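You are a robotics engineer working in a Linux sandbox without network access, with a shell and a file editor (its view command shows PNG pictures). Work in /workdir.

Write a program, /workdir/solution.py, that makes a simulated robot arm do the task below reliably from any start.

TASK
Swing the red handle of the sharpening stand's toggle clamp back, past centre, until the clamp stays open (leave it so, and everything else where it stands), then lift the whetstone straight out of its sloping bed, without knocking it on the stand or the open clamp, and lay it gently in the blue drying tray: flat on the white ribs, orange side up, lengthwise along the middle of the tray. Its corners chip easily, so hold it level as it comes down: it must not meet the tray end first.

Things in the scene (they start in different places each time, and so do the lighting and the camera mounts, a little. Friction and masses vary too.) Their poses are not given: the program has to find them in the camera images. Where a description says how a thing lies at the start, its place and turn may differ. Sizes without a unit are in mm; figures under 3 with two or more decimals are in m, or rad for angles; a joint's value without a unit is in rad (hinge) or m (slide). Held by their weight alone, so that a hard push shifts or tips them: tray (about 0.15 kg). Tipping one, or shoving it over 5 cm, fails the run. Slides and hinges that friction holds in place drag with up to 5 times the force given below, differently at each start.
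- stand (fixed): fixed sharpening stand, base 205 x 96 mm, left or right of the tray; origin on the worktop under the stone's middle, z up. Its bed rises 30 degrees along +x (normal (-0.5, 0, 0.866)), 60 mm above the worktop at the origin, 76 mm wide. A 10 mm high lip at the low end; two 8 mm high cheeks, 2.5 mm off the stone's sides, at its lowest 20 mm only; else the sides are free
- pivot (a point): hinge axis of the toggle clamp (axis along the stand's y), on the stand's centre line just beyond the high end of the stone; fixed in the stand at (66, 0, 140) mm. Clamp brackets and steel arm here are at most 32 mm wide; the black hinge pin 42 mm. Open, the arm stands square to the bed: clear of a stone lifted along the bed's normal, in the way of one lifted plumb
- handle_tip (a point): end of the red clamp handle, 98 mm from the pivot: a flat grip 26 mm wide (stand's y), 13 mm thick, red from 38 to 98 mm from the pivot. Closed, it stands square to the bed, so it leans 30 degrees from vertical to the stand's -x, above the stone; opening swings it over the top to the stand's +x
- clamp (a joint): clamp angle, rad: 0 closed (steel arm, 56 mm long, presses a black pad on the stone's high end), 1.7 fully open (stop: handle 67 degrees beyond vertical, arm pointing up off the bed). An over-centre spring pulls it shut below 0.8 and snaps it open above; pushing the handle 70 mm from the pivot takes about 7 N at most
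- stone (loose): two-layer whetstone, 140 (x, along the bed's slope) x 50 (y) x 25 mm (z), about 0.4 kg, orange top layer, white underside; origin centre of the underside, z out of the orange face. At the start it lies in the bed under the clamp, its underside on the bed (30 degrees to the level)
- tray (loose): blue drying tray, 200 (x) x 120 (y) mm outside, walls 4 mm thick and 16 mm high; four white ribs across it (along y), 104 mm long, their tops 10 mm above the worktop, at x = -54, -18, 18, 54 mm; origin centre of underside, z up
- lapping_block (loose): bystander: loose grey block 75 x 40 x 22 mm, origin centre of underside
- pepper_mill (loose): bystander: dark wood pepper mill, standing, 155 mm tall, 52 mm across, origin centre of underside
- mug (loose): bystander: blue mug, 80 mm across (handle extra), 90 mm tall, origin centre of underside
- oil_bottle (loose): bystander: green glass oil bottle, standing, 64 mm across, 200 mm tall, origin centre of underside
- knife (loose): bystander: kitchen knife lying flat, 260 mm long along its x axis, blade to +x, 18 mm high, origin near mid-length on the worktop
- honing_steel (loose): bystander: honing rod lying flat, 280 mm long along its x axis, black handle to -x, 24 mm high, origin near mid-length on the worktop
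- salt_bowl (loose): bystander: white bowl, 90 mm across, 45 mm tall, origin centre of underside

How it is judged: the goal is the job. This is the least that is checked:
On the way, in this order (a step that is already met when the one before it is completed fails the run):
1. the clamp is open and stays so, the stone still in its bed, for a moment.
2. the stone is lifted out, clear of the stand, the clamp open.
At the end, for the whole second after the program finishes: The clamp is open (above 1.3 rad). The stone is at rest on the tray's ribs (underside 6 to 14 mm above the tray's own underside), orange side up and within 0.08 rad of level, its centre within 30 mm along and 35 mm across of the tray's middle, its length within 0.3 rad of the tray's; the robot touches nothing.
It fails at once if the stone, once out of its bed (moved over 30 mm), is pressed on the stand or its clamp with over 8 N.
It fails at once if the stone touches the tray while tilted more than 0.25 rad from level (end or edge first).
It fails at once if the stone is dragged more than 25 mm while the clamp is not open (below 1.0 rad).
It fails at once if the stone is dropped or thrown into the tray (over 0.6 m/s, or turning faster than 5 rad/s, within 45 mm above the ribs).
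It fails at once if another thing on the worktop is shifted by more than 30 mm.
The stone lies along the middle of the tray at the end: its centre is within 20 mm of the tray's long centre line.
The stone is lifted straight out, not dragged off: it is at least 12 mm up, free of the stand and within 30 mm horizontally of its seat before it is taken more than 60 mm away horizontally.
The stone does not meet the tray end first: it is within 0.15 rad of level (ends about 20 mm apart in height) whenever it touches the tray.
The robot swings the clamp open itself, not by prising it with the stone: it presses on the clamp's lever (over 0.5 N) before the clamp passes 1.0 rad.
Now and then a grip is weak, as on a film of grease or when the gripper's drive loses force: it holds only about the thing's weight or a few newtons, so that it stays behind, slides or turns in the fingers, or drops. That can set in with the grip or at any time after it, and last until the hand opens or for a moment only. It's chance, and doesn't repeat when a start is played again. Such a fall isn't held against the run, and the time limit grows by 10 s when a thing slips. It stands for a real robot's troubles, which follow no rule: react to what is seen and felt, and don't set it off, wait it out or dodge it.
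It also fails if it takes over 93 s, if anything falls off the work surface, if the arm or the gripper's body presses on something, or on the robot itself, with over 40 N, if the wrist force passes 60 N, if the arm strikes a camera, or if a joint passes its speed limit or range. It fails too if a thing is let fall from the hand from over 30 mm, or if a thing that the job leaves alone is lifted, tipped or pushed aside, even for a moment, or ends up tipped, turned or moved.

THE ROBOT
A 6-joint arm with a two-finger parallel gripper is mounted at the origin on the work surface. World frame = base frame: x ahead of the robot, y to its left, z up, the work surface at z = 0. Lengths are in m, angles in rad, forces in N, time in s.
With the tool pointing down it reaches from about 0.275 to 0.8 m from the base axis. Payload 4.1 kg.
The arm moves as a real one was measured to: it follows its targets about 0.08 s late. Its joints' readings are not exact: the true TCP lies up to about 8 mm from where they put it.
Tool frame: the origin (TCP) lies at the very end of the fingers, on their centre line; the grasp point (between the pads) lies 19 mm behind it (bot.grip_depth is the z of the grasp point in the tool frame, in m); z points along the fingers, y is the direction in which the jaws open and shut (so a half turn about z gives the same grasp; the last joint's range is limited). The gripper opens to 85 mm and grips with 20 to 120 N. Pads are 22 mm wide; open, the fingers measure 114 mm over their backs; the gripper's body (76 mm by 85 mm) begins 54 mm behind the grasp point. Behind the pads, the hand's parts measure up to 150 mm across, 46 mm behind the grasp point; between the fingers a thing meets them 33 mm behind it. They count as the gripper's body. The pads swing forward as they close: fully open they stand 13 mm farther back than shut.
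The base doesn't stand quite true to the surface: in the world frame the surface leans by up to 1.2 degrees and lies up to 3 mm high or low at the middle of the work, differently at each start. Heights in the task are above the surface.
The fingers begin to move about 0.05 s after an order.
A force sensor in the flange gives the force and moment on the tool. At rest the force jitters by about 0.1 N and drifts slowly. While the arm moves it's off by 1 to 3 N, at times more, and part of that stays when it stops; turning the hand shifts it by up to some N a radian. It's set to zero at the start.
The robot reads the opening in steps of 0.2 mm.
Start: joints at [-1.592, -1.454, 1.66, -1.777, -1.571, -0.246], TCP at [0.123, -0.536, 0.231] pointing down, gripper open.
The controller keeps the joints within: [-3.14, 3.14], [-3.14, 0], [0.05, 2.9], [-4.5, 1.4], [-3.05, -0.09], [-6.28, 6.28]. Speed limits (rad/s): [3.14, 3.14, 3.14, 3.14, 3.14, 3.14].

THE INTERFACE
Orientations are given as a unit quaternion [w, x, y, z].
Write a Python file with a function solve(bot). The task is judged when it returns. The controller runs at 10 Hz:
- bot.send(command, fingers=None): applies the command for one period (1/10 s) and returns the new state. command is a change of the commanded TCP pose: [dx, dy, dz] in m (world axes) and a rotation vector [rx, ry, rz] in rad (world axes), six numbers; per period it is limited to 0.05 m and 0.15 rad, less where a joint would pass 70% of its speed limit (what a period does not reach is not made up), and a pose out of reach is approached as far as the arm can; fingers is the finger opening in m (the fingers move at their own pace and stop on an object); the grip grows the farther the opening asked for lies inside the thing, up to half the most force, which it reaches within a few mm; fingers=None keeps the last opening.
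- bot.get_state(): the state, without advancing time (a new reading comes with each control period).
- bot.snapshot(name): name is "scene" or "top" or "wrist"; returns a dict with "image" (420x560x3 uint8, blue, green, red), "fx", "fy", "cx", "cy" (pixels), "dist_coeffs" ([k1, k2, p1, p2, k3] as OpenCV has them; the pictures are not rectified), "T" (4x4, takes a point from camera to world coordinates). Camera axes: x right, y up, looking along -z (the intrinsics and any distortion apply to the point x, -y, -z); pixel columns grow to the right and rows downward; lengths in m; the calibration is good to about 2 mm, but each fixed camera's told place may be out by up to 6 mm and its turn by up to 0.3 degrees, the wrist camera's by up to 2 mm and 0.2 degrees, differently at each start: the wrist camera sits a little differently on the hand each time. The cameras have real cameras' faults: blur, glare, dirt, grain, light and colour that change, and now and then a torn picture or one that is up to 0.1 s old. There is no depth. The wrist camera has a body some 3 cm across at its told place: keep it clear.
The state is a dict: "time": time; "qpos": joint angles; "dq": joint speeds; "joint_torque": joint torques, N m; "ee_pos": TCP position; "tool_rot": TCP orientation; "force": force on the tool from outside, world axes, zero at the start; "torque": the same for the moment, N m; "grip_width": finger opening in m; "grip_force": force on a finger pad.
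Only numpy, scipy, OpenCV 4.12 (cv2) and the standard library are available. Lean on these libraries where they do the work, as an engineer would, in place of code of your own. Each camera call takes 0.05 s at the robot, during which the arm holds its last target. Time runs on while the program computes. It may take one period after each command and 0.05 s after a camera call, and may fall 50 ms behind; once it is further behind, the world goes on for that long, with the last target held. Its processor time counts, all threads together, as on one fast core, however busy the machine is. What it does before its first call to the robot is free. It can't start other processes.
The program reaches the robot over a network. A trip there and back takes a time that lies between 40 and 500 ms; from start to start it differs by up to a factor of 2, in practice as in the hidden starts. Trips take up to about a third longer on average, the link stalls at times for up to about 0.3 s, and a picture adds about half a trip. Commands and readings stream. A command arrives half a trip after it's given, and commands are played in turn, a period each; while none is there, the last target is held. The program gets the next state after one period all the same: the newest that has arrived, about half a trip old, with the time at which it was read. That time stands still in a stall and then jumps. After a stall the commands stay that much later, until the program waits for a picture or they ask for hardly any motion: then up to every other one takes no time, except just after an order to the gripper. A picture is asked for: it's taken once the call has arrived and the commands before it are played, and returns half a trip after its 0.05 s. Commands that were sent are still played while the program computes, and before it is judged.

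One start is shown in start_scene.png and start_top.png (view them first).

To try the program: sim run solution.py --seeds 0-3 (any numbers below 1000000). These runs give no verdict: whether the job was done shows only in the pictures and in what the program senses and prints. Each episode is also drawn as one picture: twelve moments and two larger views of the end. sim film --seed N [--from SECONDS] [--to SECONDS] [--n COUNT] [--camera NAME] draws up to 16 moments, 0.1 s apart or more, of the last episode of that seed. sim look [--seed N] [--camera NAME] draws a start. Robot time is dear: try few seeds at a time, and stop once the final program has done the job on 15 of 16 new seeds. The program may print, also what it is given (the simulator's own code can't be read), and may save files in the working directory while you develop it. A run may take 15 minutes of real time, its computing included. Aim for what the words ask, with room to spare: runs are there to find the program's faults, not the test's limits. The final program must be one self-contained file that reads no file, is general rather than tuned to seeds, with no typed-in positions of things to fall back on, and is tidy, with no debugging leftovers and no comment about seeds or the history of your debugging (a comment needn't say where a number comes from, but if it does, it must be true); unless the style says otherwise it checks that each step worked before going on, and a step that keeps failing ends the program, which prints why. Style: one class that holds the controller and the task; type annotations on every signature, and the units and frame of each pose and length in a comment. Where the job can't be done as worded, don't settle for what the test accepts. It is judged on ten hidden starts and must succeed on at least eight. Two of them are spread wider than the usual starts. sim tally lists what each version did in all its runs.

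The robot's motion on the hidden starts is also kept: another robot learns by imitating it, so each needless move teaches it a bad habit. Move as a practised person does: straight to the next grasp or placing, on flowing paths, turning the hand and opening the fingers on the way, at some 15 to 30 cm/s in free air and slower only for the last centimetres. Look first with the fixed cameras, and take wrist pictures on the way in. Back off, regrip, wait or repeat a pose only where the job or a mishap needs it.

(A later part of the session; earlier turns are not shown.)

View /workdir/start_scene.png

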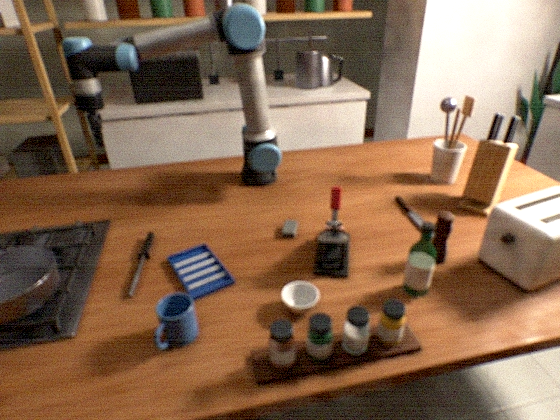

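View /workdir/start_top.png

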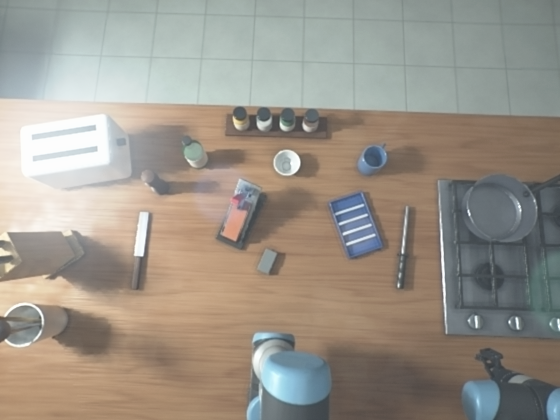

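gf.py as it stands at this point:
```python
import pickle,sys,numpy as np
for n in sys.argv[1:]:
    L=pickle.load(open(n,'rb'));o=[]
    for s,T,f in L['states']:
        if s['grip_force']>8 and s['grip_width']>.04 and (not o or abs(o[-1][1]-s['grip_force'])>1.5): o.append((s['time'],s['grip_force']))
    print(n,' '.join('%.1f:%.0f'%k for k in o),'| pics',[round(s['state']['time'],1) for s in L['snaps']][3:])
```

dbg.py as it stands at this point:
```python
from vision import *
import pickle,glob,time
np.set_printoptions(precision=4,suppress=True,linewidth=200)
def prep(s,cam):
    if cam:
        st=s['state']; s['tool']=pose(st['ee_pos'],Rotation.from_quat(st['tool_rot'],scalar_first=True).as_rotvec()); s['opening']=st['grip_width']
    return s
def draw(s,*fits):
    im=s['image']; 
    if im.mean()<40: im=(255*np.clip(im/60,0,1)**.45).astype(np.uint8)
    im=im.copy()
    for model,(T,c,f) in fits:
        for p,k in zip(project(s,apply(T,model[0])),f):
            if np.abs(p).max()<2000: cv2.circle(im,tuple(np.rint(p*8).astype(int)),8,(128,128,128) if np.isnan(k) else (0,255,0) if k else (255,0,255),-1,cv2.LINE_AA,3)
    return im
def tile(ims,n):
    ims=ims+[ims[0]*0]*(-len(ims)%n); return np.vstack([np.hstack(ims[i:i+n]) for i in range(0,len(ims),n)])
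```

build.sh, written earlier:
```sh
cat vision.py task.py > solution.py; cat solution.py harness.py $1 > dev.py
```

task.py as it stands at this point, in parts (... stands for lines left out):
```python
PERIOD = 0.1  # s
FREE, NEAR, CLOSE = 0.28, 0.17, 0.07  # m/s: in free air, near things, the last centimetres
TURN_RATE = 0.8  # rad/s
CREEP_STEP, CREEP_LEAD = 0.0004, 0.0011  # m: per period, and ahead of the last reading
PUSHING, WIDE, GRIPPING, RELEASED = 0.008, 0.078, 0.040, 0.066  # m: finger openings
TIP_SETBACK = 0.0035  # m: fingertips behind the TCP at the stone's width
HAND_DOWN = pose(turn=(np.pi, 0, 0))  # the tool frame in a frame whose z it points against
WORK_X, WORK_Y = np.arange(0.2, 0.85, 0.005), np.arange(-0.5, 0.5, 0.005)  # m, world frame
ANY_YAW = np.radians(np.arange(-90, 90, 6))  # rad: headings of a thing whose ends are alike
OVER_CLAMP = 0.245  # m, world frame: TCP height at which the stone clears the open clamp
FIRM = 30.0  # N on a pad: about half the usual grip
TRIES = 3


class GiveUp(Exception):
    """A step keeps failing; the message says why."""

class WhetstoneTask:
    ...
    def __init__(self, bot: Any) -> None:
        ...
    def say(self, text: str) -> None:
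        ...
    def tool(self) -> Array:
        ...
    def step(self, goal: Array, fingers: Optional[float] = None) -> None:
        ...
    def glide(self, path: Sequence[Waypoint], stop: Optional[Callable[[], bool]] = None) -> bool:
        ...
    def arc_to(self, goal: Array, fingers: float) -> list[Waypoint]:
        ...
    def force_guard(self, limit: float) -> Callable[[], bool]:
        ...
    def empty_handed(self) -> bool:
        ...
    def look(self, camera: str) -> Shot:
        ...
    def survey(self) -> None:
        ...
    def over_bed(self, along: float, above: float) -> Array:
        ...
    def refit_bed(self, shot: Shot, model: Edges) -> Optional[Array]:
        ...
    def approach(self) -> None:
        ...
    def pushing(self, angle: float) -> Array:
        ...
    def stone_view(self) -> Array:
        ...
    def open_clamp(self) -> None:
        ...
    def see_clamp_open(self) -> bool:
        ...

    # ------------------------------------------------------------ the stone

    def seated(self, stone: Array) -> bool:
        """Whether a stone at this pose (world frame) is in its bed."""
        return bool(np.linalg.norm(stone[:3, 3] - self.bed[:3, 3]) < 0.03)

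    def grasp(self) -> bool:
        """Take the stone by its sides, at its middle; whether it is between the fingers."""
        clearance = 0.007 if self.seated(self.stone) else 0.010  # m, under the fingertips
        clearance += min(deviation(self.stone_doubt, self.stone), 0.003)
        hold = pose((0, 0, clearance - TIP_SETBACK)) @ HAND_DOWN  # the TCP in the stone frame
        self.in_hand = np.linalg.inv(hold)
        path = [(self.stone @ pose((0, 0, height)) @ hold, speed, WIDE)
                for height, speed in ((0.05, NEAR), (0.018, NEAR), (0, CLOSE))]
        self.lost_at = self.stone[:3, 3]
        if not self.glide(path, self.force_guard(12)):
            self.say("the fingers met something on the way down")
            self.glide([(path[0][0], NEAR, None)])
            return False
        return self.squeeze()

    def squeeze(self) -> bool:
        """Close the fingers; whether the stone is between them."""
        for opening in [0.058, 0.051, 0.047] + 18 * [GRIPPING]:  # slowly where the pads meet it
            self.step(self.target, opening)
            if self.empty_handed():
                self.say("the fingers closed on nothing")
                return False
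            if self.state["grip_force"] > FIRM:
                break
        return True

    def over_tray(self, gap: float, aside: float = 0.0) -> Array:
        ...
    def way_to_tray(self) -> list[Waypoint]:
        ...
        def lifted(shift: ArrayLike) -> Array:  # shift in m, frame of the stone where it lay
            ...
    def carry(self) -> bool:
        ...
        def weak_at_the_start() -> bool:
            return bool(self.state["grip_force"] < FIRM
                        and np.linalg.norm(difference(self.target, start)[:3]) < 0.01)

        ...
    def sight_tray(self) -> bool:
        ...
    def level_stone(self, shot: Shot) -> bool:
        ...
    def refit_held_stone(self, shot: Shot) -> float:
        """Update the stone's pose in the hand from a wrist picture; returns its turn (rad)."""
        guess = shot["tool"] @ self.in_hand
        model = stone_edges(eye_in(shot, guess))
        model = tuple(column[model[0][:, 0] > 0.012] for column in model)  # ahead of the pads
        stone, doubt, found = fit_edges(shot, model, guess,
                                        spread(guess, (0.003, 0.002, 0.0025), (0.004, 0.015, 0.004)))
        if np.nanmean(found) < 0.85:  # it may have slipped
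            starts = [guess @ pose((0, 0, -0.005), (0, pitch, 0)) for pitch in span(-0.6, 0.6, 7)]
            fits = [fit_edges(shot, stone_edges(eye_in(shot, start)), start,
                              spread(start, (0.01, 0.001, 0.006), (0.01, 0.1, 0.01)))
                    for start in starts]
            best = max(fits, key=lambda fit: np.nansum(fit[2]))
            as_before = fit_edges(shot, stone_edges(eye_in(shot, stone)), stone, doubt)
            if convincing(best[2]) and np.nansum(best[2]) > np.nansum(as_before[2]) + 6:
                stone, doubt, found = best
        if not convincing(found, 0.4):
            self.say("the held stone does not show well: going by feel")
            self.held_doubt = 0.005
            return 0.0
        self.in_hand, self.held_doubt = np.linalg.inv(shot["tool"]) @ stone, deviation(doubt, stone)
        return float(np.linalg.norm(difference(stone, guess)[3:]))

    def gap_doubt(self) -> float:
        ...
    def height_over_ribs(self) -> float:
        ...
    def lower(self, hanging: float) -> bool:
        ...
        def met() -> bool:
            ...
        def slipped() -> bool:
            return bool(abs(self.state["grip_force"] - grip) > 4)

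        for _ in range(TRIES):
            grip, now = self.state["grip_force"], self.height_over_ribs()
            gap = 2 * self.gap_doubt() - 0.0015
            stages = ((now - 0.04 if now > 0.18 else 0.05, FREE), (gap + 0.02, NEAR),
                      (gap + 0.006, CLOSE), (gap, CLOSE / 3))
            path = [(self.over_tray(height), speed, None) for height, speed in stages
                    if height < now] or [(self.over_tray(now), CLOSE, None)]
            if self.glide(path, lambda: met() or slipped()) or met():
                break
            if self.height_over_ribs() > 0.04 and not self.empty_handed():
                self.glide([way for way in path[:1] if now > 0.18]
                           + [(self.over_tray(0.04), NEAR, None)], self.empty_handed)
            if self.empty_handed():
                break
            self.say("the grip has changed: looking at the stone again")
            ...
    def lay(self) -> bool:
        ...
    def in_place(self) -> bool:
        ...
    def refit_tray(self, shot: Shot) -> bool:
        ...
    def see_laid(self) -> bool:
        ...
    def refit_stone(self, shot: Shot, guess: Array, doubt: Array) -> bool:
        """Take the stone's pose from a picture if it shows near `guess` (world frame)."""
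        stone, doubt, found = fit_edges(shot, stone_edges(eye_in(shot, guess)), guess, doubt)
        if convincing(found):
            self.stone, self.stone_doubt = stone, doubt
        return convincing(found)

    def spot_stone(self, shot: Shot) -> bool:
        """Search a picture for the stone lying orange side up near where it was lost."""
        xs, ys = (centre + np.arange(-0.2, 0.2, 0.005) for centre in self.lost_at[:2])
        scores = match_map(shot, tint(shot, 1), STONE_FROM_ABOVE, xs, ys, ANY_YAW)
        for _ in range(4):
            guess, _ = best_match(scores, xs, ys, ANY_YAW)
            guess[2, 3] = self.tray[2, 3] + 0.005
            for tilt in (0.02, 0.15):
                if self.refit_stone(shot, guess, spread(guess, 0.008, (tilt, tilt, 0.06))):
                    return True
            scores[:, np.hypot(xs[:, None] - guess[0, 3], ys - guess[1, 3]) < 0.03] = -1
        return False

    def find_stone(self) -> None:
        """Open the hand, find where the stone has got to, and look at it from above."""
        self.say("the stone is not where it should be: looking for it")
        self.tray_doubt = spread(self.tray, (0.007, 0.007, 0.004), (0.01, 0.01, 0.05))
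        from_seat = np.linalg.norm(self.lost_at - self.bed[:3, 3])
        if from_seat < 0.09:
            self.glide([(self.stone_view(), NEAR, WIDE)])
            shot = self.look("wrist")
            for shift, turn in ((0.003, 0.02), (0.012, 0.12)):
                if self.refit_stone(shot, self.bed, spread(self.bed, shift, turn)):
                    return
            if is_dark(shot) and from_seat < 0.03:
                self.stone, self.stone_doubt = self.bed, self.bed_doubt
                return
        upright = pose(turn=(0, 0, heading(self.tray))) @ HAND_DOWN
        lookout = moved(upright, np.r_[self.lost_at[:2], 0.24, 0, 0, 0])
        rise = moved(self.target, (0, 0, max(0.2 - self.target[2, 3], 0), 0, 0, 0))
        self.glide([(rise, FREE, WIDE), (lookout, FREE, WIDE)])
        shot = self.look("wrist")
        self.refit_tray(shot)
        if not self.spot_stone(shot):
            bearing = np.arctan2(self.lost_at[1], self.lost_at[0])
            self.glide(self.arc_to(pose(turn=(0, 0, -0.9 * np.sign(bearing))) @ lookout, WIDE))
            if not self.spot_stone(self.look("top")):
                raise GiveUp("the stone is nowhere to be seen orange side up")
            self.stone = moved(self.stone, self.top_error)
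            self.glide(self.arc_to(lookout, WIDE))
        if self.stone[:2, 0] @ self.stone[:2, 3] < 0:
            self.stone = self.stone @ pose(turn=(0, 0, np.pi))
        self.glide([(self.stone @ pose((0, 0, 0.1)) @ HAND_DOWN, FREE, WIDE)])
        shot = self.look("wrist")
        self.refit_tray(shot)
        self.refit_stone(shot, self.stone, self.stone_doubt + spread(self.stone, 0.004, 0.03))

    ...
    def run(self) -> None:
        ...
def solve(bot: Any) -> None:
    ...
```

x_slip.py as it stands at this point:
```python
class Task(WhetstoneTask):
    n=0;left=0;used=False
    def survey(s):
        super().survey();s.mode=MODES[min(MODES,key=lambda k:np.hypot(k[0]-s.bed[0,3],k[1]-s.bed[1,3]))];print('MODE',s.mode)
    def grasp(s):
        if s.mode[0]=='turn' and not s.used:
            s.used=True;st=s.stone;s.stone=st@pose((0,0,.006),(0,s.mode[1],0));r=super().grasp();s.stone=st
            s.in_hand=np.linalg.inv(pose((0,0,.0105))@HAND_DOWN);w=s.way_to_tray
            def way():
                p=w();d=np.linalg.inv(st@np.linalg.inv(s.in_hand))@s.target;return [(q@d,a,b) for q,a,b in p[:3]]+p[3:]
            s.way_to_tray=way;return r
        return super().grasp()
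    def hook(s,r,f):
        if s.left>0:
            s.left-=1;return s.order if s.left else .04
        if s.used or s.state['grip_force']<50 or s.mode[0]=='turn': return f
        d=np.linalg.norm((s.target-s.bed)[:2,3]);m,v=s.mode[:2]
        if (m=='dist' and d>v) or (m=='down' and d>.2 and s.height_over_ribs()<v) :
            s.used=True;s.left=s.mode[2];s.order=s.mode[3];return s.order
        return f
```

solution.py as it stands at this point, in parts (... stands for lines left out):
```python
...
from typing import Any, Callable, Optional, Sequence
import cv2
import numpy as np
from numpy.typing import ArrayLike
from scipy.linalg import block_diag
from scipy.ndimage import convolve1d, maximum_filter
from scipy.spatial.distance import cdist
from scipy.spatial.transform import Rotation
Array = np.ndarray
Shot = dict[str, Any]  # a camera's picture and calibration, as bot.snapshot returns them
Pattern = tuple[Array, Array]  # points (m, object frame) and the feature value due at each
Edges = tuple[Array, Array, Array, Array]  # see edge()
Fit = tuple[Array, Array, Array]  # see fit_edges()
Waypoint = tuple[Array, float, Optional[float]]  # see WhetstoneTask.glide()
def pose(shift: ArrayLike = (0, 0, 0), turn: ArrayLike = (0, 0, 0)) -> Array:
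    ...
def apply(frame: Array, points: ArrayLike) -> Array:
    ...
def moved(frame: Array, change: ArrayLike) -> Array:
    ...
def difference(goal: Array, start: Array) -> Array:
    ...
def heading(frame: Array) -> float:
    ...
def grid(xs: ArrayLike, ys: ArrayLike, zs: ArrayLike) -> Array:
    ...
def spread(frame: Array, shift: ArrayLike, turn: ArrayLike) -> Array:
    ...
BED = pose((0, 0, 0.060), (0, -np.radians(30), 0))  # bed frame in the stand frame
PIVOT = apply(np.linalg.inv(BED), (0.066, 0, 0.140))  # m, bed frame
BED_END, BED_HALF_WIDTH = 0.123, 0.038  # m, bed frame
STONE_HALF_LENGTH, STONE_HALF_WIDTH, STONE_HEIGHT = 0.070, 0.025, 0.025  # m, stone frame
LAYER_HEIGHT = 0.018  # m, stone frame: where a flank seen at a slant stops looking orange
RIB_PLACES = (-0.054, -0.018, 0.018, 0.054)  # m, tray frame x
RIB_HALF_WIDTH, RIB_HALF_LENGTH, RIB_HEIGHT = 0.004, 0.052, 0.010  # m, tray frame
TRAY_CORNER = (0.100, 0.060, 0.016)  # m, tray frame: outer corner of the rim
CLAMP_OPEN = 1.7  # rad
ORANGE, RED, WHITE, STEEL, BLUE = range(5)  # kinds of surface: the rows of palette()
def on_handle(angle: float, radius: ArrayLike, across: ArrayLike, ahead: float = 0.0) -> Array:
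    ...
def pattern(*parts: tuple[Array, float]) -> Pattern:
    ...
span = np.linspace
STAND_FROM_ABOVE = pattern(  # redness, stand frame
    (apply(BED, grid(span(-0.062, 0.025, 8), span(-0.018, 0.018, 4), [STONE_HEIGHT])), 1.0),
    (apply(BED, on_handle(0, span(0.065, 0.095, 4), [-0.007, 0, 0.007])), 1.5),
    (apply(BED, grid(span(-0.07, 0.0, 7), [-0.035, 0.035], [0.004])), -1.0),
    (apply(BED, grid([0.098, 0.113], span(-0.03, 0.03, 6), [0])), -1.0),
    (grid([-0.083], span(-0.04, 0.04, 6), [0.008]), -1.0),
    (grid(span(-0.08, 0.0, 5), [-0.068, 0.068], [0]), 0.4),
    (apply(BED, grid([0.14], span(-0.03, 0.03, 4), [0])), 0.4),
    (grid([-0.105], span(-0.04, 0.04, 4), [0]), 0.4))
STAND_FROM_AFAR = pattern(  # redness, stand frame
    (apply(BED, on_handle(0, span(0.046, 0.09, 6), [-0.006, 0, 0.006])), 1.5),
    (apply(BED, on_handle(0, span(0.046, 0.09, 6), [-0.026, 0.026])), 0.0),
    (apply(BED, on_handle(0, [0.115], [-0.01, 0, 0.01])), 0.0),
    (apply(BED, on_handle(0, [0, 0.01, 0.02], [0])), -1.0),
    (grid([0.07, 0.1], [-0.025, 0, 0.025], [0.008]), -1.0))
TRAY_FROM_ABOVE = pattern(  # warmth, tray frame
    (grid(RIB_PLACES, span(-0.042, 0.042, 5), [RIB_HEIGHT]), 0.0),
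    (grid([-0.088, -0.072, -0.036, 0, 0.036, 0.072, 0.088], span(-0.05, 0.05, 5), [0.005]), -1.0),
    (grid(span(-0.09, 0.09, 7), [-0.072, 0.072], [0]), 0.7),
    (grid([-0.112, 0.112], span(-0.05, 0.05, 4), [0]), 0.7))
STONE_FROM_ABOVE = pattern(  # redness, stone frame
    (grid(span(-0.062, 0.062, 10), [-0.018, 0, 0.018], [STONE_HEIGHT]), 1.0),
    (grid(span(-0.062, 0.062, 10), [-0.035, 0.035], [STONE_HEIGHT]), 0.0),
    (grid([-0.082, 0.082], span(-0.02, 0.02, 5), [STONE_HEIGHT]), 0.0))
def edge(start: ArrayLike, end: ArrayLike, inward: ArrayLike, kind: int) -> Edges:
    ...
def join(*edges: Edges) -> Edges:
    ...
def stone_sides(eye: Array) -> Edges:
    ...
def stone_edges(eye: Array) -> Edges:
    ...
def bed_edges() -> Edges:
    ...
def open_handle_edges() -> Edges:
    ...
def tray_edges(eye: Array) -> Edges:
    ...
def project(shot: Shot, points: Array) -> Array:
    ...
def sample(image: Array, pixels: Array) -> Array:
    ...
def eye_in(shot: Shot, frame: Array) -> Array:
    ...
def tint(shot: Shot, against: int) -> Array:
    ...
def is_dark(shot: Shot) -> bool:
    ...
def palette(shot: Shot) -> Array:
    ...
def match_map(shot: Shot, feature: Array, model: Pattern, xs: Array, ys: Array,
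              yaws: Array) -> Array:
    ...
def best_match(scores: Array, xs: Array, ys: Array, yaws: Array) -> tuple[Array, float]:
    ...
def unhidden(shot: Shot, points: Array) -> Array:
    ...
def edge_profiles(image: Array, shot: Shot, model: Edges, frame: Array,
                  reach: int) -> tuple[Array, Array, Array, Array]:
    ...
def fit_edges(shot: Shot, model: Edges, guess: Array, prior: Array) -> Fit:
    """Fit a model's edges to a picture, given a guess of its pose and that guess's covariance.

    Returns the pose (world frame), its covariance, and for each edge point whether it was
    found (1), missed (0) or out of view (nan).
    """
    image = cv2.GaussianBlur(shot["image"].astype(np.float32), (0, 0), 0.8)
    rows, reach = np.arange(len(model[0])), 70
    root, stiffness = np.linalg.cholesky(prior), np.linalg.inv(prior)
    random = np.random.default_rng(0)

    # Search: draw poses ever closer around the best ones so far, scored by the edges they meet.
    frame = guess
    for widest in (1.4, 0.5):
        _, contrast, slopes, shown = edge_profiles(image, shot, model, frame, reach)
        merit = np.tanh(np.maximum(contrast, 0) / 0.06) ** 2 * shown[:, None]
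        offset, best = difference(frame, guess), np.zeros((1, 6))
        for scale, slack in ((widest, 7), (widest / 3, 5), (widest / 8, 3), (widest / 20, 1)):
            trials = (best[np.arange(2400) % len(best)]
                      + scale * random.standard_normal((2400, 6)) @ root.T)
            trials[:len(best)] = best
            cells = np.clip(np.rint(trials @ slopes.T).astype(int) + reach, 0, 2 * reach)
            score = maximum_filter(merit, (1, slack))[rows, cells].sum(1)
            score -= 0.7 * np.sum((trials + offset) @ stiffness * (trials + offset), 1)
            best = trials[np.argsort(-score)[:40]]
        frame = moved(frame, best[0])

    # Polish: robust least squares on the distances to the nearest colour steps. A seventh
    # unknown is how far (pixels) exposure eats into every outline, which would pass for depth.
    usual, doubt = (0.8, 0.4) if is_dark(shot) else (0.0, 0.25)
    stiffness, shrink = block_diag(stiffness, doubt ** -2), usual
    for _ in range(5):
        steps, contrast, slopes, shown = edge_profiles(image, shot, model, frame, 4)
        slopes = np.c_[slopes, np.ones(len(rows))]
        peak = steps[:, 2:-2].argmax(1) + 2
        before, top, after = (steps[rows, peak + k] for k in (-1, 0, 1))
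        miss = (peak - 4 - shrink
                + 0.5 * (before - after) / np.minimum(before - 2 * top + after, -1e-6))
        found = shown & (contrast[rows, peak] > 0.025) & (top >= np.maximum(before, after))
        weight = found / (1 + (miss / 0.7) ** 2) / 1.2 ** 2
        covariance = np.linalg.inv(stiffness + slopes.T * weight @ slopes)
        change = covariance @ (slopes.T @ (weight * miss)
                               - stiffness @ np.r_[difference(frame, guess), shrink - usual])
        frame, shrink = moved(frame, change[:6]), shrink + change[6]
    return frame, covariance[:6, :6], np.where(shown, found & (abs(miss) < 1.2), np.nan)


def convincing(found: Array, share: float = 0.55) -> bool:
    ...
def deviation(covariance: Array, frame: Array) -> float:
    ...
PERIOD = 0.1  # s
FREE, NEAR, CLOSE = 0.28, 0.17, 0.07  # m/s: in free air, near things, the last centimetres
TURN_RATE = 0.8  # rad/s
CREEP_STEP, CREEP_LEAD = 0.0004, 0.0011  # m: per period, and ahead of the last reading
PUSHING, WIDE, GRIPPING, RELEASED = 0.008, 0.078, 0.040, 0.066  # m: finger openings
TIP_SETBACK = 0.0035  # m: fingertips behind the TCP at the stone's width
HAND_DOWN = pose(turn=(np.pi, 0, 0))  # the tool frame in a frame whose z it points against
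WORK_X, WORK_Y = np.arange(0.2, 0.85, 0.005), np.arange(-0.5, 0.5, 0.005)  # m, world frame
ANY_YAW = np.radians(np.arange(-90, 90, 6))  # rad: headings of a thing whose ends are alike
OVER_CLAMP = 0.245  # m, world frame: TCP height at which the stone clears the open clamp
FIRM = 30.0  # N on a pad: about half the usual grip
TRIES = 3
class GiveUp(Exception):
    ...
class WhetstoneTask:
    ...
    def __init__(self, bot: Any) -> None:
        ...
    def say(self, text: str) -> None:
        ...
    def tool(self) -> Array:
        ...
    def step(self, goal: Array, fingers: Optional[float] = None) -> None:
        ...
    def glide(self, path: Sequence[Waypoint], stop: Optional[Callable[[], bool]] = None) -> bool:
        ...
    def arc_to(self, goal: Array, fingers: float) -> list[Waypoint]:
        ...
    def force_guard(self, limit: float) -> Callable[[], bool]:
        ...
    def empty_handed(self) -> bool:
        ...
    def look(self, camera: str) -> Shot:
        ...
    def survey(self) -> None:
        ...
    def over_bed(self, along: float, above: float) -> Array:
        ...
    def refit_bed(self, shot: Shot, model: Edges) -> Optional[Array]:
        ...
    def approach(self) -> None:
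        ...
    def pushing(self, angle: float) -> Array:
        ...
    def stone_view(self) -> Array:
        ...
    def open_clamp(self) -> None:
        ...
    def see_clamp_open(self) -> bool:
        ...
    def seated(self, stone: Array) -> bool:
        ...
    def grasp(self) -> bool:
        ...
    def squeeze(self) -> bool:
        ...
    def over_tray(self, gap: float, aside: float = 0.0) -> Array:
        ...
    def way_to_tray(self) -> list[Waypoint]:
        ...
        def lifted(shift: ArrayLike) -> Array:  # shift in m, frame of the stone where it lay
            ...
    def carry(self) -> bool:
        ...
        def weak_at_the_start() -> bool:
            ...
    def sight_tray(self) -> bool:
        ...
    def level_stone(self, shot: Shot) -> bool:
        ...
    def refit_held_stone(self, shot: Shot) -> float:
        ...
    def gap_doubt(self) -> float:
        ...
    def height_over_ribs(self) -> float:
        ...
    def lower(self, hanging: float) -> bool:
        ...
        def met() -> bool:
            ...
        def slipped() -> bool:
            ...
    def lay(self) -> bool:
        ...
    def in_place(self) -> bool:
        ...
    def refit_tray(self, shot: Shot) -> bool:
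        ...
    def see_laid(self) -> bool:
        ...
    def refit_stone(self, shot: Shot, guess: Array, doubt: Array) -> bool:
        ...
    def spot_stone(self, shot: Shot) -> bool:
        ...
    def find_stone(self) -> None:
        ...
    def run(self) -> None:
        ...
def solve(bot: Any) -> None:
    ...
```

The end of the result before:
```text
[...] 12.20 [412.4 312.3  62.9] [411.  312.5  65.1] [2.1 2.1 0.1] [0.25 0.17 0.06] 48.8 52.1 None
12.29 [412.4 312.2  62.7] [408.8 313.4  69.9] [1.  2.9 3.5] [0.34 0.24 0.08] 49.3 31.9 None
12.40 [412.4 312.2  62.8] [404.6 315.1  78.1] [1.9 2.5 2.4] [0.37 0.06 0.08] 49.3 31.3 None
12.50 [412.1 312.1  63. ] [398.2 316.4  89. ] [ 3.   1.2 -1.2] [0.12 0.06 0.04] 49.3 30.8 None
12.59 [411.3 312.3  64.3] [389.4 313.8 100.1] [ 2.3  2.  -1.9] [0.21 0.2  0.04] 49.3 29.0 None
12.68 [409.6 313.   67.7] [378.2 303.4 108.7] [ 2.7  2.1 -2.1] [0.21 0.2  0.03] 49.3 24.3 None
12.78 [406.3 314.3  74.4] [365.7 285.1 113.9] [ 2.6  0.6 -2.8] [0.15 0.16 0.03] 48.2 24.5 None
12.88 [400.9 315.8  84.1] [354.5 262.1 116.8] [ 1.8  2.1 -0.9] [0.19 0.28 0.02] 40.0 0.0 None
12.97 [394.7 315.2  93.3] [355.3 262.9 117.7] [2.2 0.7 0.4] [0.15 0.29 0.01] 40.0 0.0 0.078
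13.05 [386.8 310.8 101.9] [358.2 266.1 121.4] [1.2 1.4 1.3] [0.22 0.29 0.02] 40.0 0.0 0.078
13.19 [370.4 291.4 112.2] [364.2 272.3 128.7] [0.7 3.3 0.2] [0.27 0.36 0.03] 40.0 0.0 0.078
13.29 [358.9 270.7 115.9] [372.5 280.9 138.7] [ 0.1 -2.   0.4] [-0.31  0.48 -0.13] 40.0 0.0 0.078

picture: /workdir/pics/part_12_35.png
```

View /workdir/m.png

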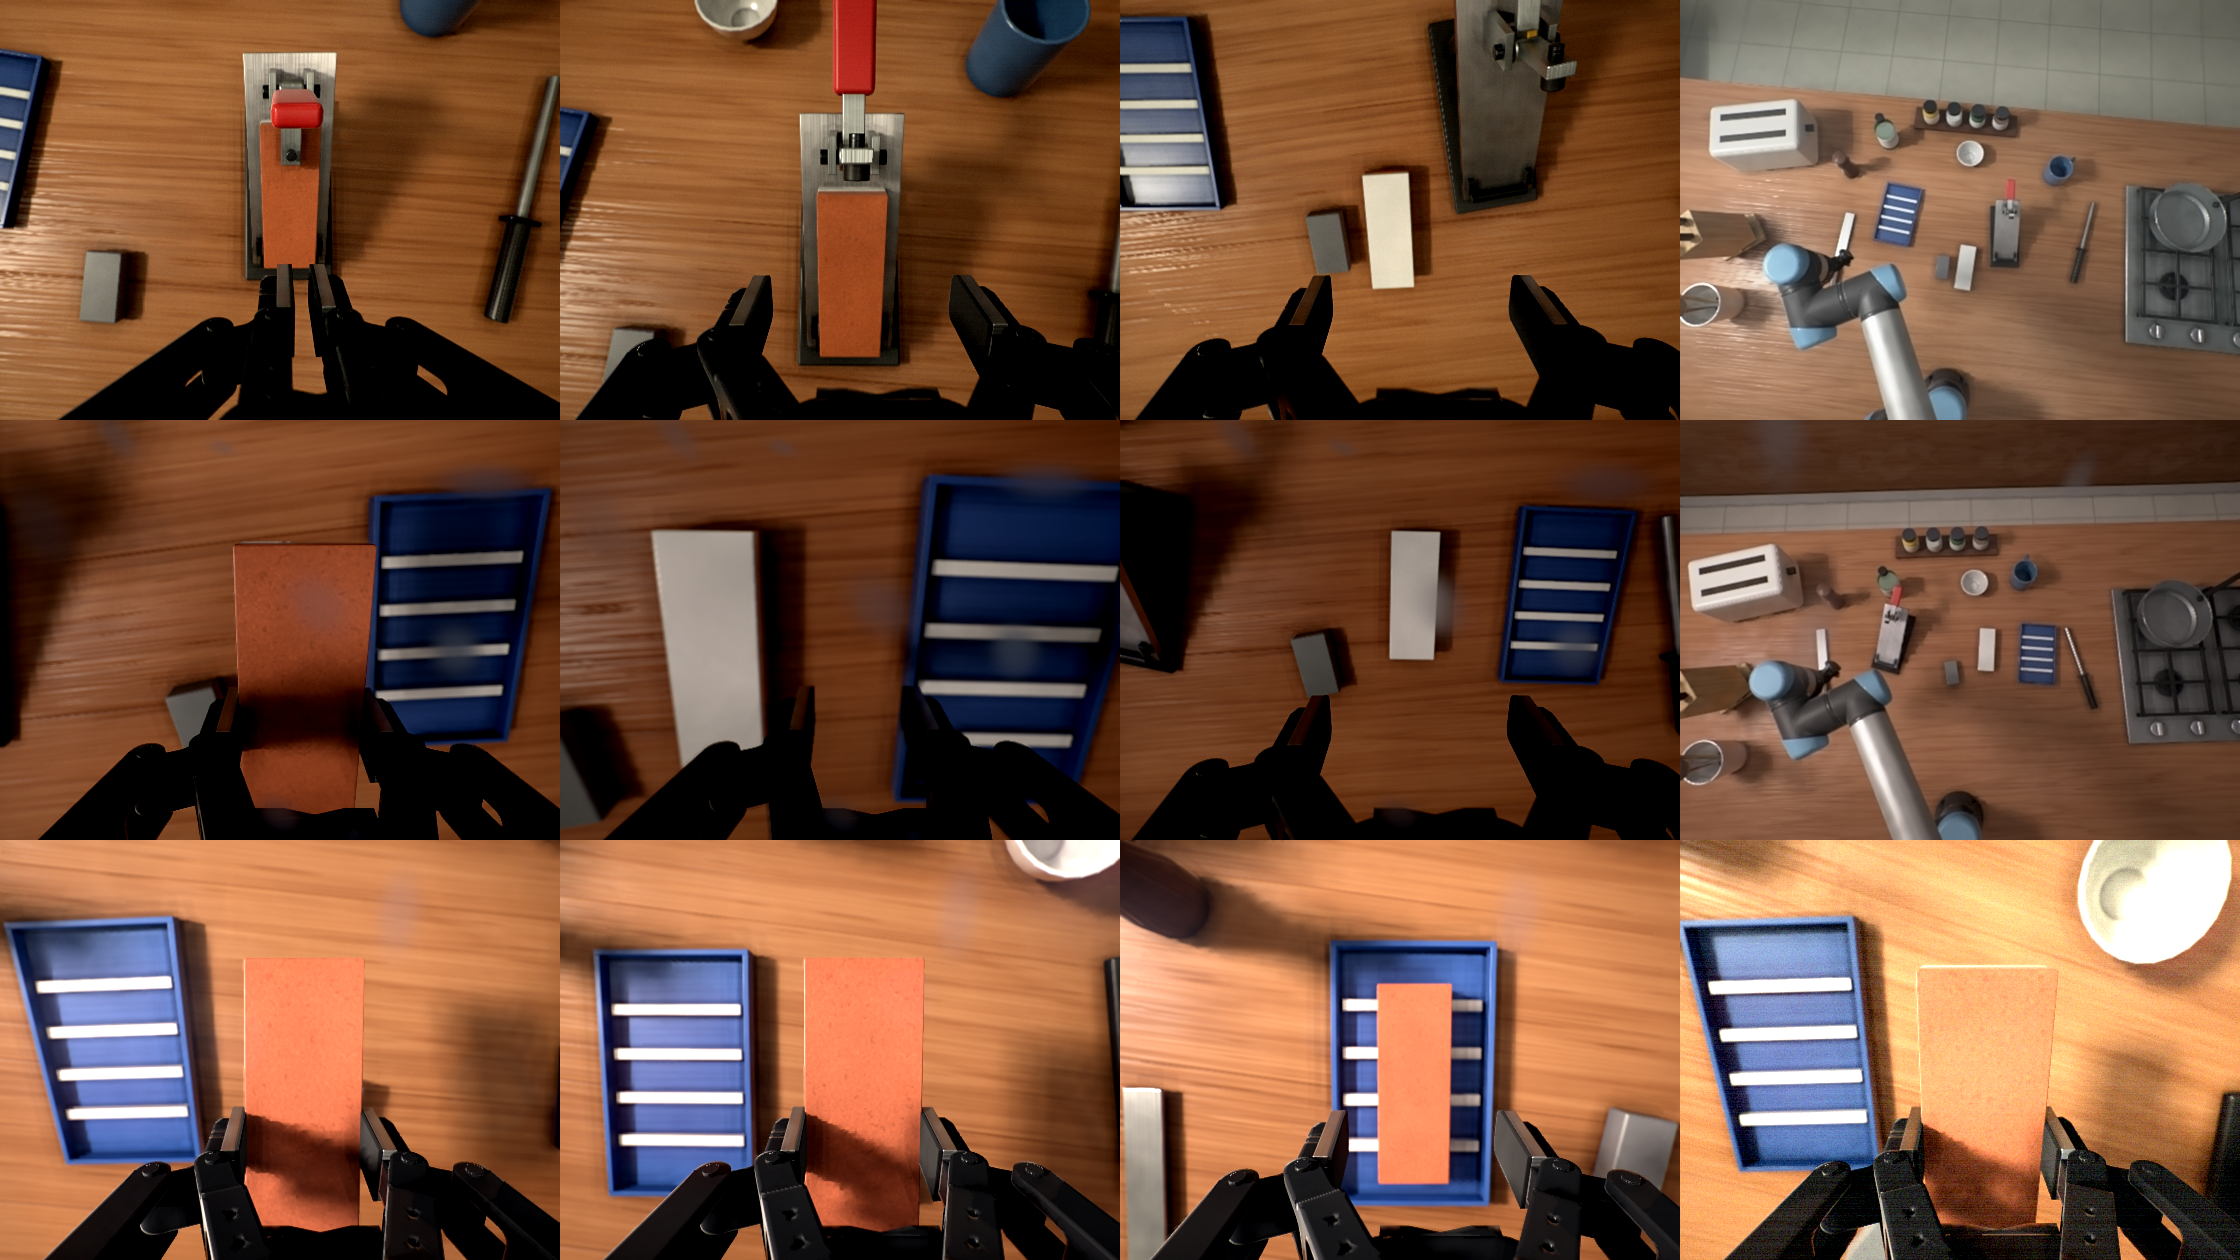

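```bash
cd /workdir; python3 - <<'E'
s=open('task.py').read()
def rep(a,b):
    global s
    assert a in s,a
    s=s.replace(a,b)
rep("FIRM = 30.0  # N on a pad: about half the usual grip","FIRM = 45.0  # N on a pad: a sound grip gives about 60")
rep('''        for opening in [0.058, 0.051, 0.047] + 18 * [GRIPPING]:  # slowly where the pads meet it
''','''        felt = 0
        for opening in [0.058, 0.051, 0.047] + 18 * [GRIPPING]:  # slowly where the pads meet it
''')
rep('''            if self.state["grip_force"] > FIRM:
                break''','''            felt += self.state["grip_force"] > 0.5
            if self.state["grip_force"] > FIRM or felt > 5:
                break''')
rep("start)[:3]) < 0.01)","start)[:3]) < 0.012)")
rep('''            stages = ((now - 0.04 if now > 0.18 else 0.05, FREE), (gap + 0.02, NEAR),
                      (gap + 0.006, CLOSE), (gap, CLOSE / 3))
            path = [(self.over_tray(height), speed, None) for height, speed in stages
                    if height < now] or [(self.over_tray(now), CLOSE, None)]
            if self.glide(path, lambda: met() or slipped()) or met():
                break
            if self.height_over_ribs() > 0.04 and not self.empty_handed():
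                self.glide([way for way in path[:1] if now > 0.18]
                           + [(self.over_tray(0.04), NEAR, None)], self.empty_handed)
            if self.empty_handed():
                break
''','''            centred = max(now - 0.045, min(now, 0.055))
            stages = ((centred, FREE), (gap + 0.035, NEAR), (gap + 0.005, CLOSE), (gap, CLOSE / 3))
            path = [(self.over_tray(min(height, now)), speed, None) for height, speed in stages]
            if self.glide(path, lambda: met() or slipped()) or met():
                break
            if self.height_over_ribs() > centred:  # if it is to fall, then onto the ribs
                self.glide(path[:1], self.empty_handed)
            if self.empty_handed():
                break
''')
open('task.py','w').write(s)
s=open('x_slip.py').read()
rep("if (m=='dist' and d>v)","if m=='weak' or (m=='lift' and np.linalg.norm((s.target-s.bed)[:3,3])>v) or (m=='dist' and d>v)")
rep("        if s.left>0:\n","        if s.left>0 and f is not None and f>.06: s.left=0;return f\n        if s.left>0:\n")
open('x_slip.py','w').write(s)
E
cat > modes.py <<'E'
MODES={(.445,.245):('weak',0,30,.0495),(.54,-.315):('down',.07,3,.0505),(.41,.31):('lift',.028,2,.0505),(.49,-.145):('lift',.045,2,.0505),(.485,-.235):('down',.085,2,.0505),(.56,-.195):('down',.099,2,.0495),(.54,.21):('turn',.3)}
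E
cat modes.py x_slip.py > x.py; sh build.sh x.py; sim run dev.py --seeds 11,35,100,101,22,103,104 | grep -v "stand at"| tee out.txt
```

```text
seed 11: ran (22.94 s, 0.62 s of it while the program computed)
  peaks (forces smoothed over 0.04 s; joint_speed as a share of its limit): {'wrist_N': 13.32, 'joint_speed': 0.33}
  printed:
    MODE ('weak', 0, 30, 0.0495)
      9.9 s  the clamp is open
     16.5 s  the grip has changed: looking at the stone again
     19.6 s  touched down -1.6 mm from where due
     21.4 s  stone, from the tray's middle: +2 mm along, -1 mm across, 9 mm up, turned 0.00 rad, tilted 0.00 rad
     21.4 s  done
    data/r_217169460.pkl
seed 35: ran (20.0 s, 0.74 s of it while the program computed)
  peaks (forces smoothed over 0.04 s; joint_speed as a share of its limit): {'wrist_N': 12.33, 'joint_speed': 0.28}
  printed:
    MODE ('down', 0.07, 3, 0.0505)
      8.2 s  the clamp is open
     14.4 s  the grip has changed: looking at the stone again
     15.1 s  the stone is not where it should be: looking for it
     18.4 s  stone, from the tray's middle: -0 mm along, -12 mm across, 12 mm up, turned 0.00 rad, tilted 0.02 rad
     18.4 s  done
    data/r_217168647.pkl
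seed 100: stopped at 20.51 s: the force at the wrist passed 60 N (20.51 s, 0.82 s of it while the program computed)
  peaks (forces smoothed over 0.04 s; joint_speed as a share of its limit): {'wrist_N': 89.33, 'joint_speed': 0.44}
  printed:
    MODE ('lift', 0.028, 2, 0.0505)
      9.9 s  the clamp is open
     13.2 s  the stone is not where it should be: looking for it
     19.6 s  stone, from the tray's middle: +184 mm along, +421 mm across, -17 mm up, turned 0.66 rad, tilted 0.25 rad
    data/r_217173218.pkl
seed 101: ran (30.15 s, 0.82 s of it while the program computed)
  peaks (forces smoothed over 0.04 s; joint_speed as a share of its limit): {'wrist_N': 17.58, 'joint_speed': 0.35}
  printed:
    MODE ('lift', 0.045, 2, 0.0505)
      8.1 s  the clamp is open
     11.7 s  the stone is not where it should be: looking for it
     17.8 s  stone, from the tray's middle: -214 mm along, -354 mm across, -10 mm up, turned 0.23 rad, tilted 0.02 rad
     26.8 s  touched down -2.5 mm from where due
     28.5 s  stone, from the tray's middle: -1 mm along, +0 mm across, 10 mm up, turned 0.00 rad, tilted 0.00 rad
     28.5 s  done
    data/r_217180788.pkl
seed 22: ran (26.32 s, 1.3 s of it while the program computed)
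  peaks (forces smoothed over 0.04 s; joint_speed as a share of its limit): {'wrist_N': 13.05, 'joint_speed': 0.32}
  printed:
    MODE ('down', 0.085, 2, 0.0505)
      7.2 s  the clamp is open
     12.8 s  the grip has changed: looking at the stone again
     13.2 s  the stone is not where it should be: looking for it
     16.4 s  stone, from the tray's middle: -3 mm along, -25 mm across, 9 mm up, turned 0.08 rad, tilted 0.01 rad
     23.3 s  touched down -0.7 mm from where due
     24.8 s  stone, from the tray's middle: -2 mm along, -2 mm across, 8 mm up, turned 0.00 rad, tilted 0.02 rad
     24.8 s  done
    data/r_217214025.pkl
seed 103: ran (19.12 s, 0.62 s of it while the program computed)
  peaks (forces smoothed over 0.04 s; joint_speed as a share of its limit): {'wrist_N': 12.39, 'joint_speed': 0.36}
  printed:
    MODE ('down', 0.099, 2, 0.0495)
      7.8 s  the clamp is open
     15.9 s  touched down -2.6 mm from where due
     17.6 s  stone, from the tray's middle: -1 mm along, +2 mm across, 11 mm up, turned 0.00 rad, tilted 0.00 rad
     17.6 s  done
    data/r_217200078.pkl
seed 104: ran (23.8 s, 0.81 s of it while the program computed)
  peaks (forces smoothed over 0.04 s; joint_speed as a share of its limit): {'wrist_N': 12.37, 'joint_speed': 0.29}
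  printed:
    MODE ('turn', 0.3)
      9.9 s  the clamp is open
     14.8 s  the stone has turned 0.31 rad in the fingers: levelling it
     20.3 s  touched down -1.2 mm from where due
     22.1 s  stone, from the tray's middle: -2 mm along, -0 mm across, 9 mm up, turned 0.00 rad, tilted 0.01 rad
     22.1 s  done
    data/r_217210575.pkl
seed 11 drawn, picture: /workdir/pics/film_47_11.png
seed 22 drawn, picture: /workdir/pics/film_47_22.png
seed 35 drawn, picture: /workdir/pics/film_47_35.png
seed 100 drawn, picture: /workdir/pics/film_47_100.png
seed 101 drawn, picture: /workdir/pics/film_47_101.png
seed 103 drawn, picture: /workdir/pics/film_47_103.png
seed 104 drawn, picture: /workdir/pics/film_47_104.png
7 run
```

```bash
cd /workdir; python3 gf.py data/r_217169460.pkl data/r_217200078.pkl; python3 - <<'E'
from dbg import *
o=[]
for n in('217173218','217180788'):
    L=pickle.load(open(f'data/r_{n}.pkl','rb'))
    for s in L['snaps'][4:8]:
        fs=[f for f in L['fits'] if np.array_equal(f[0]['image'],s['image']) and (f[1][3]==ORANGE).all()]
        print(n,s['tag'],[(int(np.nansum(f[4][2])),int(np.isfinite(f[4][2]).sum())) for f in fs])
        o.append(draw(s,*[(f[1],f[4]) for f in fs[-1:]]))
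cv2.imwrite('m.png',tile(o,3))
E
```

View /workdir/m.png

```text
data/r_217169460.pkl 12.1:45 12.2:61 12.7:62 12.8:21 16.5:59 17.4:64 19.9:66 | pics [9.9, 14.7, 17.3, 21.4]
data/r_217200078.pkl 10.0:61 10.6:63 11.8:34 12.6:64 16.1:66 | pics [7.8, 12.4, 17.6]
217173218 wrist [(3, 94), (8, 94)]
217173218 wrist [(44, 94), (45, 94), (32, 94), (35, 94), (47, 93), (54, 94)]
217173218 wrist [(56, 94)]
217180788 wrist [(18, 94), (17, 94)]
217180788 wrist [(94, 94)]
217180788 wrist [(94, 94)]
217180788 wrist [(36, 42)]
```

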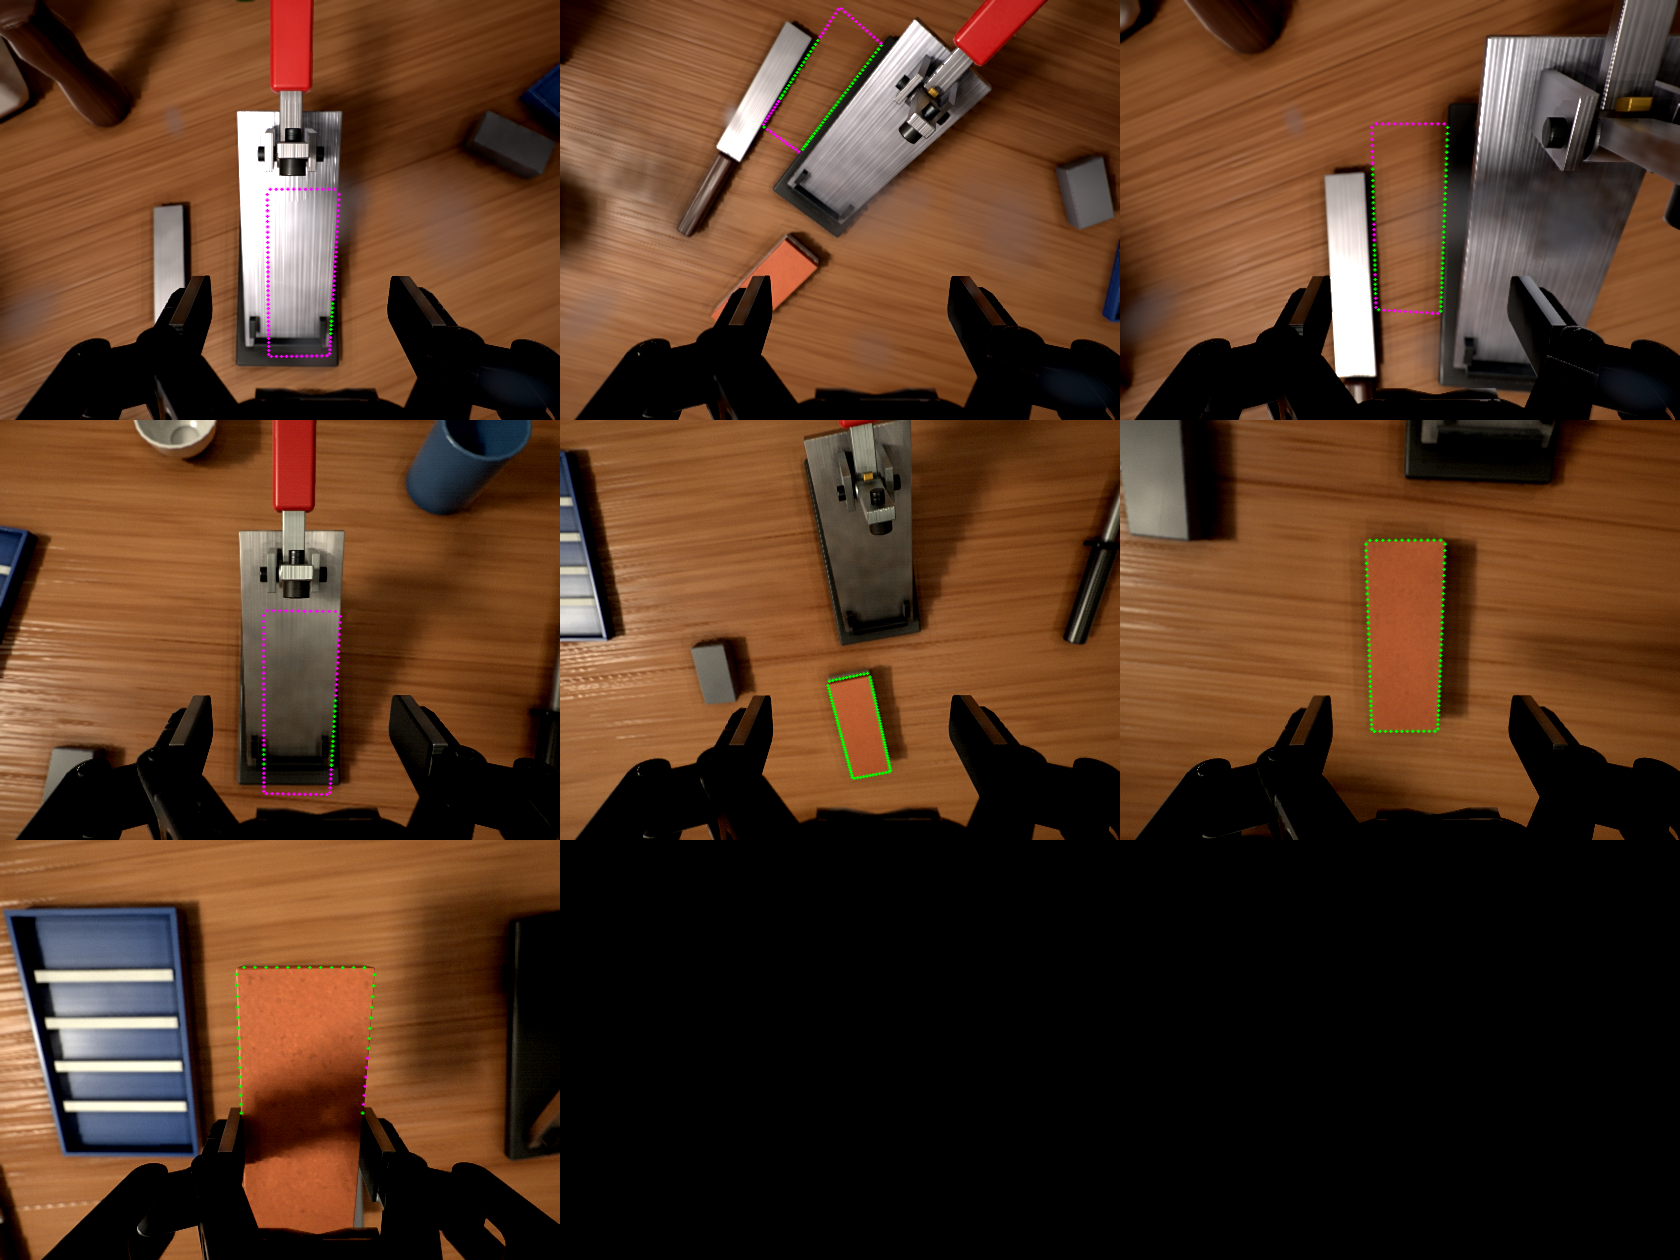

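```bash
cd /workdir; python3 - <<'E'
s=open('task.py').read()
def rep(a,b):
    global s
    assert a in s,a
    s=s.replace(a,b)
a=s.index("        stone, doubt, found = fit_edges(shot, stone_edges(eye_in(shot, guess)), guess, doubt)");b=s.index("    def spot_stone")
s=s[:a]+'''        model = stone_edges(eye_in(shot, guess))
        stone, doubt, found = fit_edges(shot, model, guess, doubt)
        ends = found[model[1][:, 1] != 0]  # wood between two things shows sides, but no ends
        shows = convincing(found, 0.55 if is_dark(shot) else 0.7) and bool(np.nansum(ends) >= 7)
        if shows:
            self.stone, self.stone_doubt = stone, doubt
        return shows

'''+s[b:]
rep("np.arange(-0.2, 0.2, 0.005)","np.arange(-0.22, 0.22, 0.005)")
rep("        for _ in range(4):\n            guess","        for _ in range(5):\n            guess")
a=s.index("        upright = pose(");b=s.index("        rise = moved")
s=s[:a]+'''            self.lost_at = apply(self.bed, (-0.15, 0, 0))  # it has slid off over the lip
        # The wrist camera's clearest view lies a little ahead of the fingers.
        bearing = np.arctan2(self.lost_at[1], self.lost_at[0])
        radius = max(np.hypot(*self.lost_at[:2]) - 0.04, 0.3)
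        lookout = pose((radius * np.cos(bearing), radius * np.sin(bearing), OVER_CLAMP),
                       (0, 0, heading(self.target))) @ HAND_DOWN
'''+s[b:]
rep("            bearing = np.arctan2(self.lost_at[1], self.lost_at[0])\n","")
rep('''        self.lost_at = self.stone[:3, 3]
        if not self.glide''','''        self.lost_at = self.stone[:3, 3]
        if hits_stand(np.linalg.inv(self.bed) @ path[-1][0]):
            raise GiveUp("the stone lies too close to the stand for the hand to fit")
        if not self.glide''')
rep("self.glide([(self.stone @ pose((0, 0, 0.1)) @ HAND_DOWN, FREE, WIDE)])","""view = self.stone @ pose((0, 0, 0.1)) @ HAND_DOWN
        if hits_stand(np.linalg.inv(self.bed) @ view):
            raise GiveUp("the stone lies too close to the stand for the hand to fit")
        self.glide([(view, FREE, WIDE)])""")
s=s.replace('''        if hits_stand(np.linalg.inv(self.bed) @ path[-1][0]):
            raise GiveUp("the stone lies too close to the stand for the hand to fit")
''','''        self.require_room(path[-1][0])
''').replace('''        if hits_stand(np.linalg.inv(self.bed) @ view):
            raise GiveUp("the stone lies too close to the stand for the hand to fit")
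''','''        self.require_room(view)
''')
rep('''    def grasp(self)''','''    def require_room(self, tool: Array) -> None:
        """Give up if the open hand would hit the stand on coming down to `tool` (world frame)."""
        hand = apply(np.linalg.inv(self.bed) @ tool, OPEN_HAND)
        if any(np.all((low < hand) & (hand < high), axis=1).any() for low, high in STAND_BOXES):
            raise GiveUp("the stone lies too close to the stand for the hand to fit")

    def grasp(self)''')
rep("TRIES = 3","""OPEN_HAND = np.vstack([  # m, tool frame: the fingers' backs, and the linkage behind them
    grid([-0.011, 0.011], [-0.054, -0.04, 0.04, 0.054], span(-0.15, -0.01, 15)),
    grid([-0.02, 0.02], span(-0.075, 0.075, 11), span(-0.15, -0.06, 10))])
STAND_BOXES = np.array([  # m, bed frame: opposite corners of the bed and of the open clamp
    [(-0.082, -0.038, -0.015), (BED_END, 0.038, -0.003)],
    [(0.084, -0.021, 0), (0.125, 0.021, 0.096)], [(0.1, -0.013, 0.01), (0.196, 0.013, 0.045)]])
TRIES = 3""")
open('task.py','w').write(s)
s=open('x_slip.py').read()
rep("        if s.used or","        if s.mode[0]=='weak' and not s.used and f==.047: s.used=True;s.left=60;s.order=.0495;return s.order\n        if s.used or")
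open('x_slip.py','w').write(s)
E
cat > modes.py <<'E'
MODES={(.445,.245):('weak',0,30,.0495),(.41,.31):('lift',.028,2,.0505),(.455,-.275):('lift',.02,2,.0505),(.54,-.27):('dist',.15,2,.0505)}
E
cat modes.py x_slip.py > x.py; sh build.sh x.py; sim run dev.py --seeds 11,100,5,1 | grep -v "stand at"| tee out.txt
```

```text
seed 11: ran (24.89 s, 0.68 s of it while the program computed)
  peaks (forces smoothed over 0.04 s; joint_speed as a share of its limit): {'wrist_N': 18.73, 'joint_speed': 0.33}
  printed:
    MODE ('weak', 0, 30, 0.0495)
      9.9 s  the clamp is open
     12.7 s  the grip is weak (13 N): gripping again
     21.5 s  touched down -3.7 mm from where due
     23.2 s  stone, from the tray's middle: +4 mm along, -2 mm across, 9 mm up, turned 0.00 rad, tilted 0.00 rad
     23.2 s  done
    data/r_217312021.pkl
seed 100: ran (30.23 s, 0.91 s of it while the program computed)
  peaks (forces smoothed over 0.04 s; joint_speed as a share of its limit): {'wrist_N': 16.91, 'joint_speed': 0.44}
  printed:
    MODE ('lift', 0.028, 2, 0.0505)
      9.9 s  the clamp is open
     13.3 s  the stone is not where it should be: looking for it
     18.8 s  stone, from the tray's middle: -45 mm along, +495 mm across, -2 mm up, turned 0.79 rad, tilted 0.01 rad
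     27.0 s  touched down -1.3 mm from where due
     28.7 s  stone, from the tray's middle: +2 mm along, -1 mm across, 10 mm up, turned 0.00 rad, tilted 0.00 rad
     28.7 s  done
    data/r_217325499.pkl
seed 5: ran (25.3 s, 0.82 s of it while the program computed)
  peaks (forces smoothed over 0.04 s; joint_speed as a share of its limit): {'wrist_N': 18.68, 'joint_speed': 0.38}
  printed:
    MODE ('lift', 0.02, 2, 0.0505)
      7.1 s  the clamp is open
     10.2 s  the stone is not where it should be: looking for it
     15.0 s  stone, from the tray's middle: -88 mm along, -454 mm across, -9 mm up, turned 0.42 rad, tilted 0.03 rad
     22.2 s  touched down +0.1 mm from where due
     23.8 s  stone, from the tray's middle: -2 mm along, +1 mm across, 10 mm up, turned 0.00 rad, tilted 0.01 rad
     23.8 s  done
    data/r_217317487.pkl
seed 1: ran (40.78 s, 1.24 s of it while the program computed)
  peaks (forces smoothed over 0.04 s; joint_speed as a share of its limit): {'wrist_N': 14.45, 'joint_speed': 0.45}
  printed:
    MODE ('dist', 0.15, 2, 0.0505)
      8.3 s  the clamp is open
     10.8 s  the grip is weak (14 N): gripping again
     14.1 s  the stone is not where it should be: looking for it
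     17.8 s  stone, from the tray's middle: -29 mm along, -222 mm across, 2 mm up, turned 0.55 rad, tilted 0.03 rad
     25.1 s  touched down -0.4 mm from where due
     26.7 s  stone, from the tray's middle: -2 mm along, -12 mm across, 11 mm up, turned 0.00 rad, tilted 0.01 rad
     26.7 s  the stone is not where it should be: looking for it
     30.2 s  stone, from the tray's middle: -2 mm along, -12 mm across, 12 mm up, turned 0.00 rad, tilted 0.00 rad
     37.5 s  touched down -0.6 mm from where due
     39.2 s  stone, from the tray's middle: -2 mm along, -0 mm across, 11 mm up, turned 0.00 rad, tilted 0.00 rad
     39.2 s  done
    data/r_217353571.pkl
seed 1 drawn, picture: /workdir/pics/film_51_1.png
seed 5 drawn, picture: /workdir/pics/film_51_5.png
seed 11 drawn, picture: /workdir/pics/film_51_11.png
seed 100 drawn, picture: /workdir/pics/film_51_100.png
4 run
```

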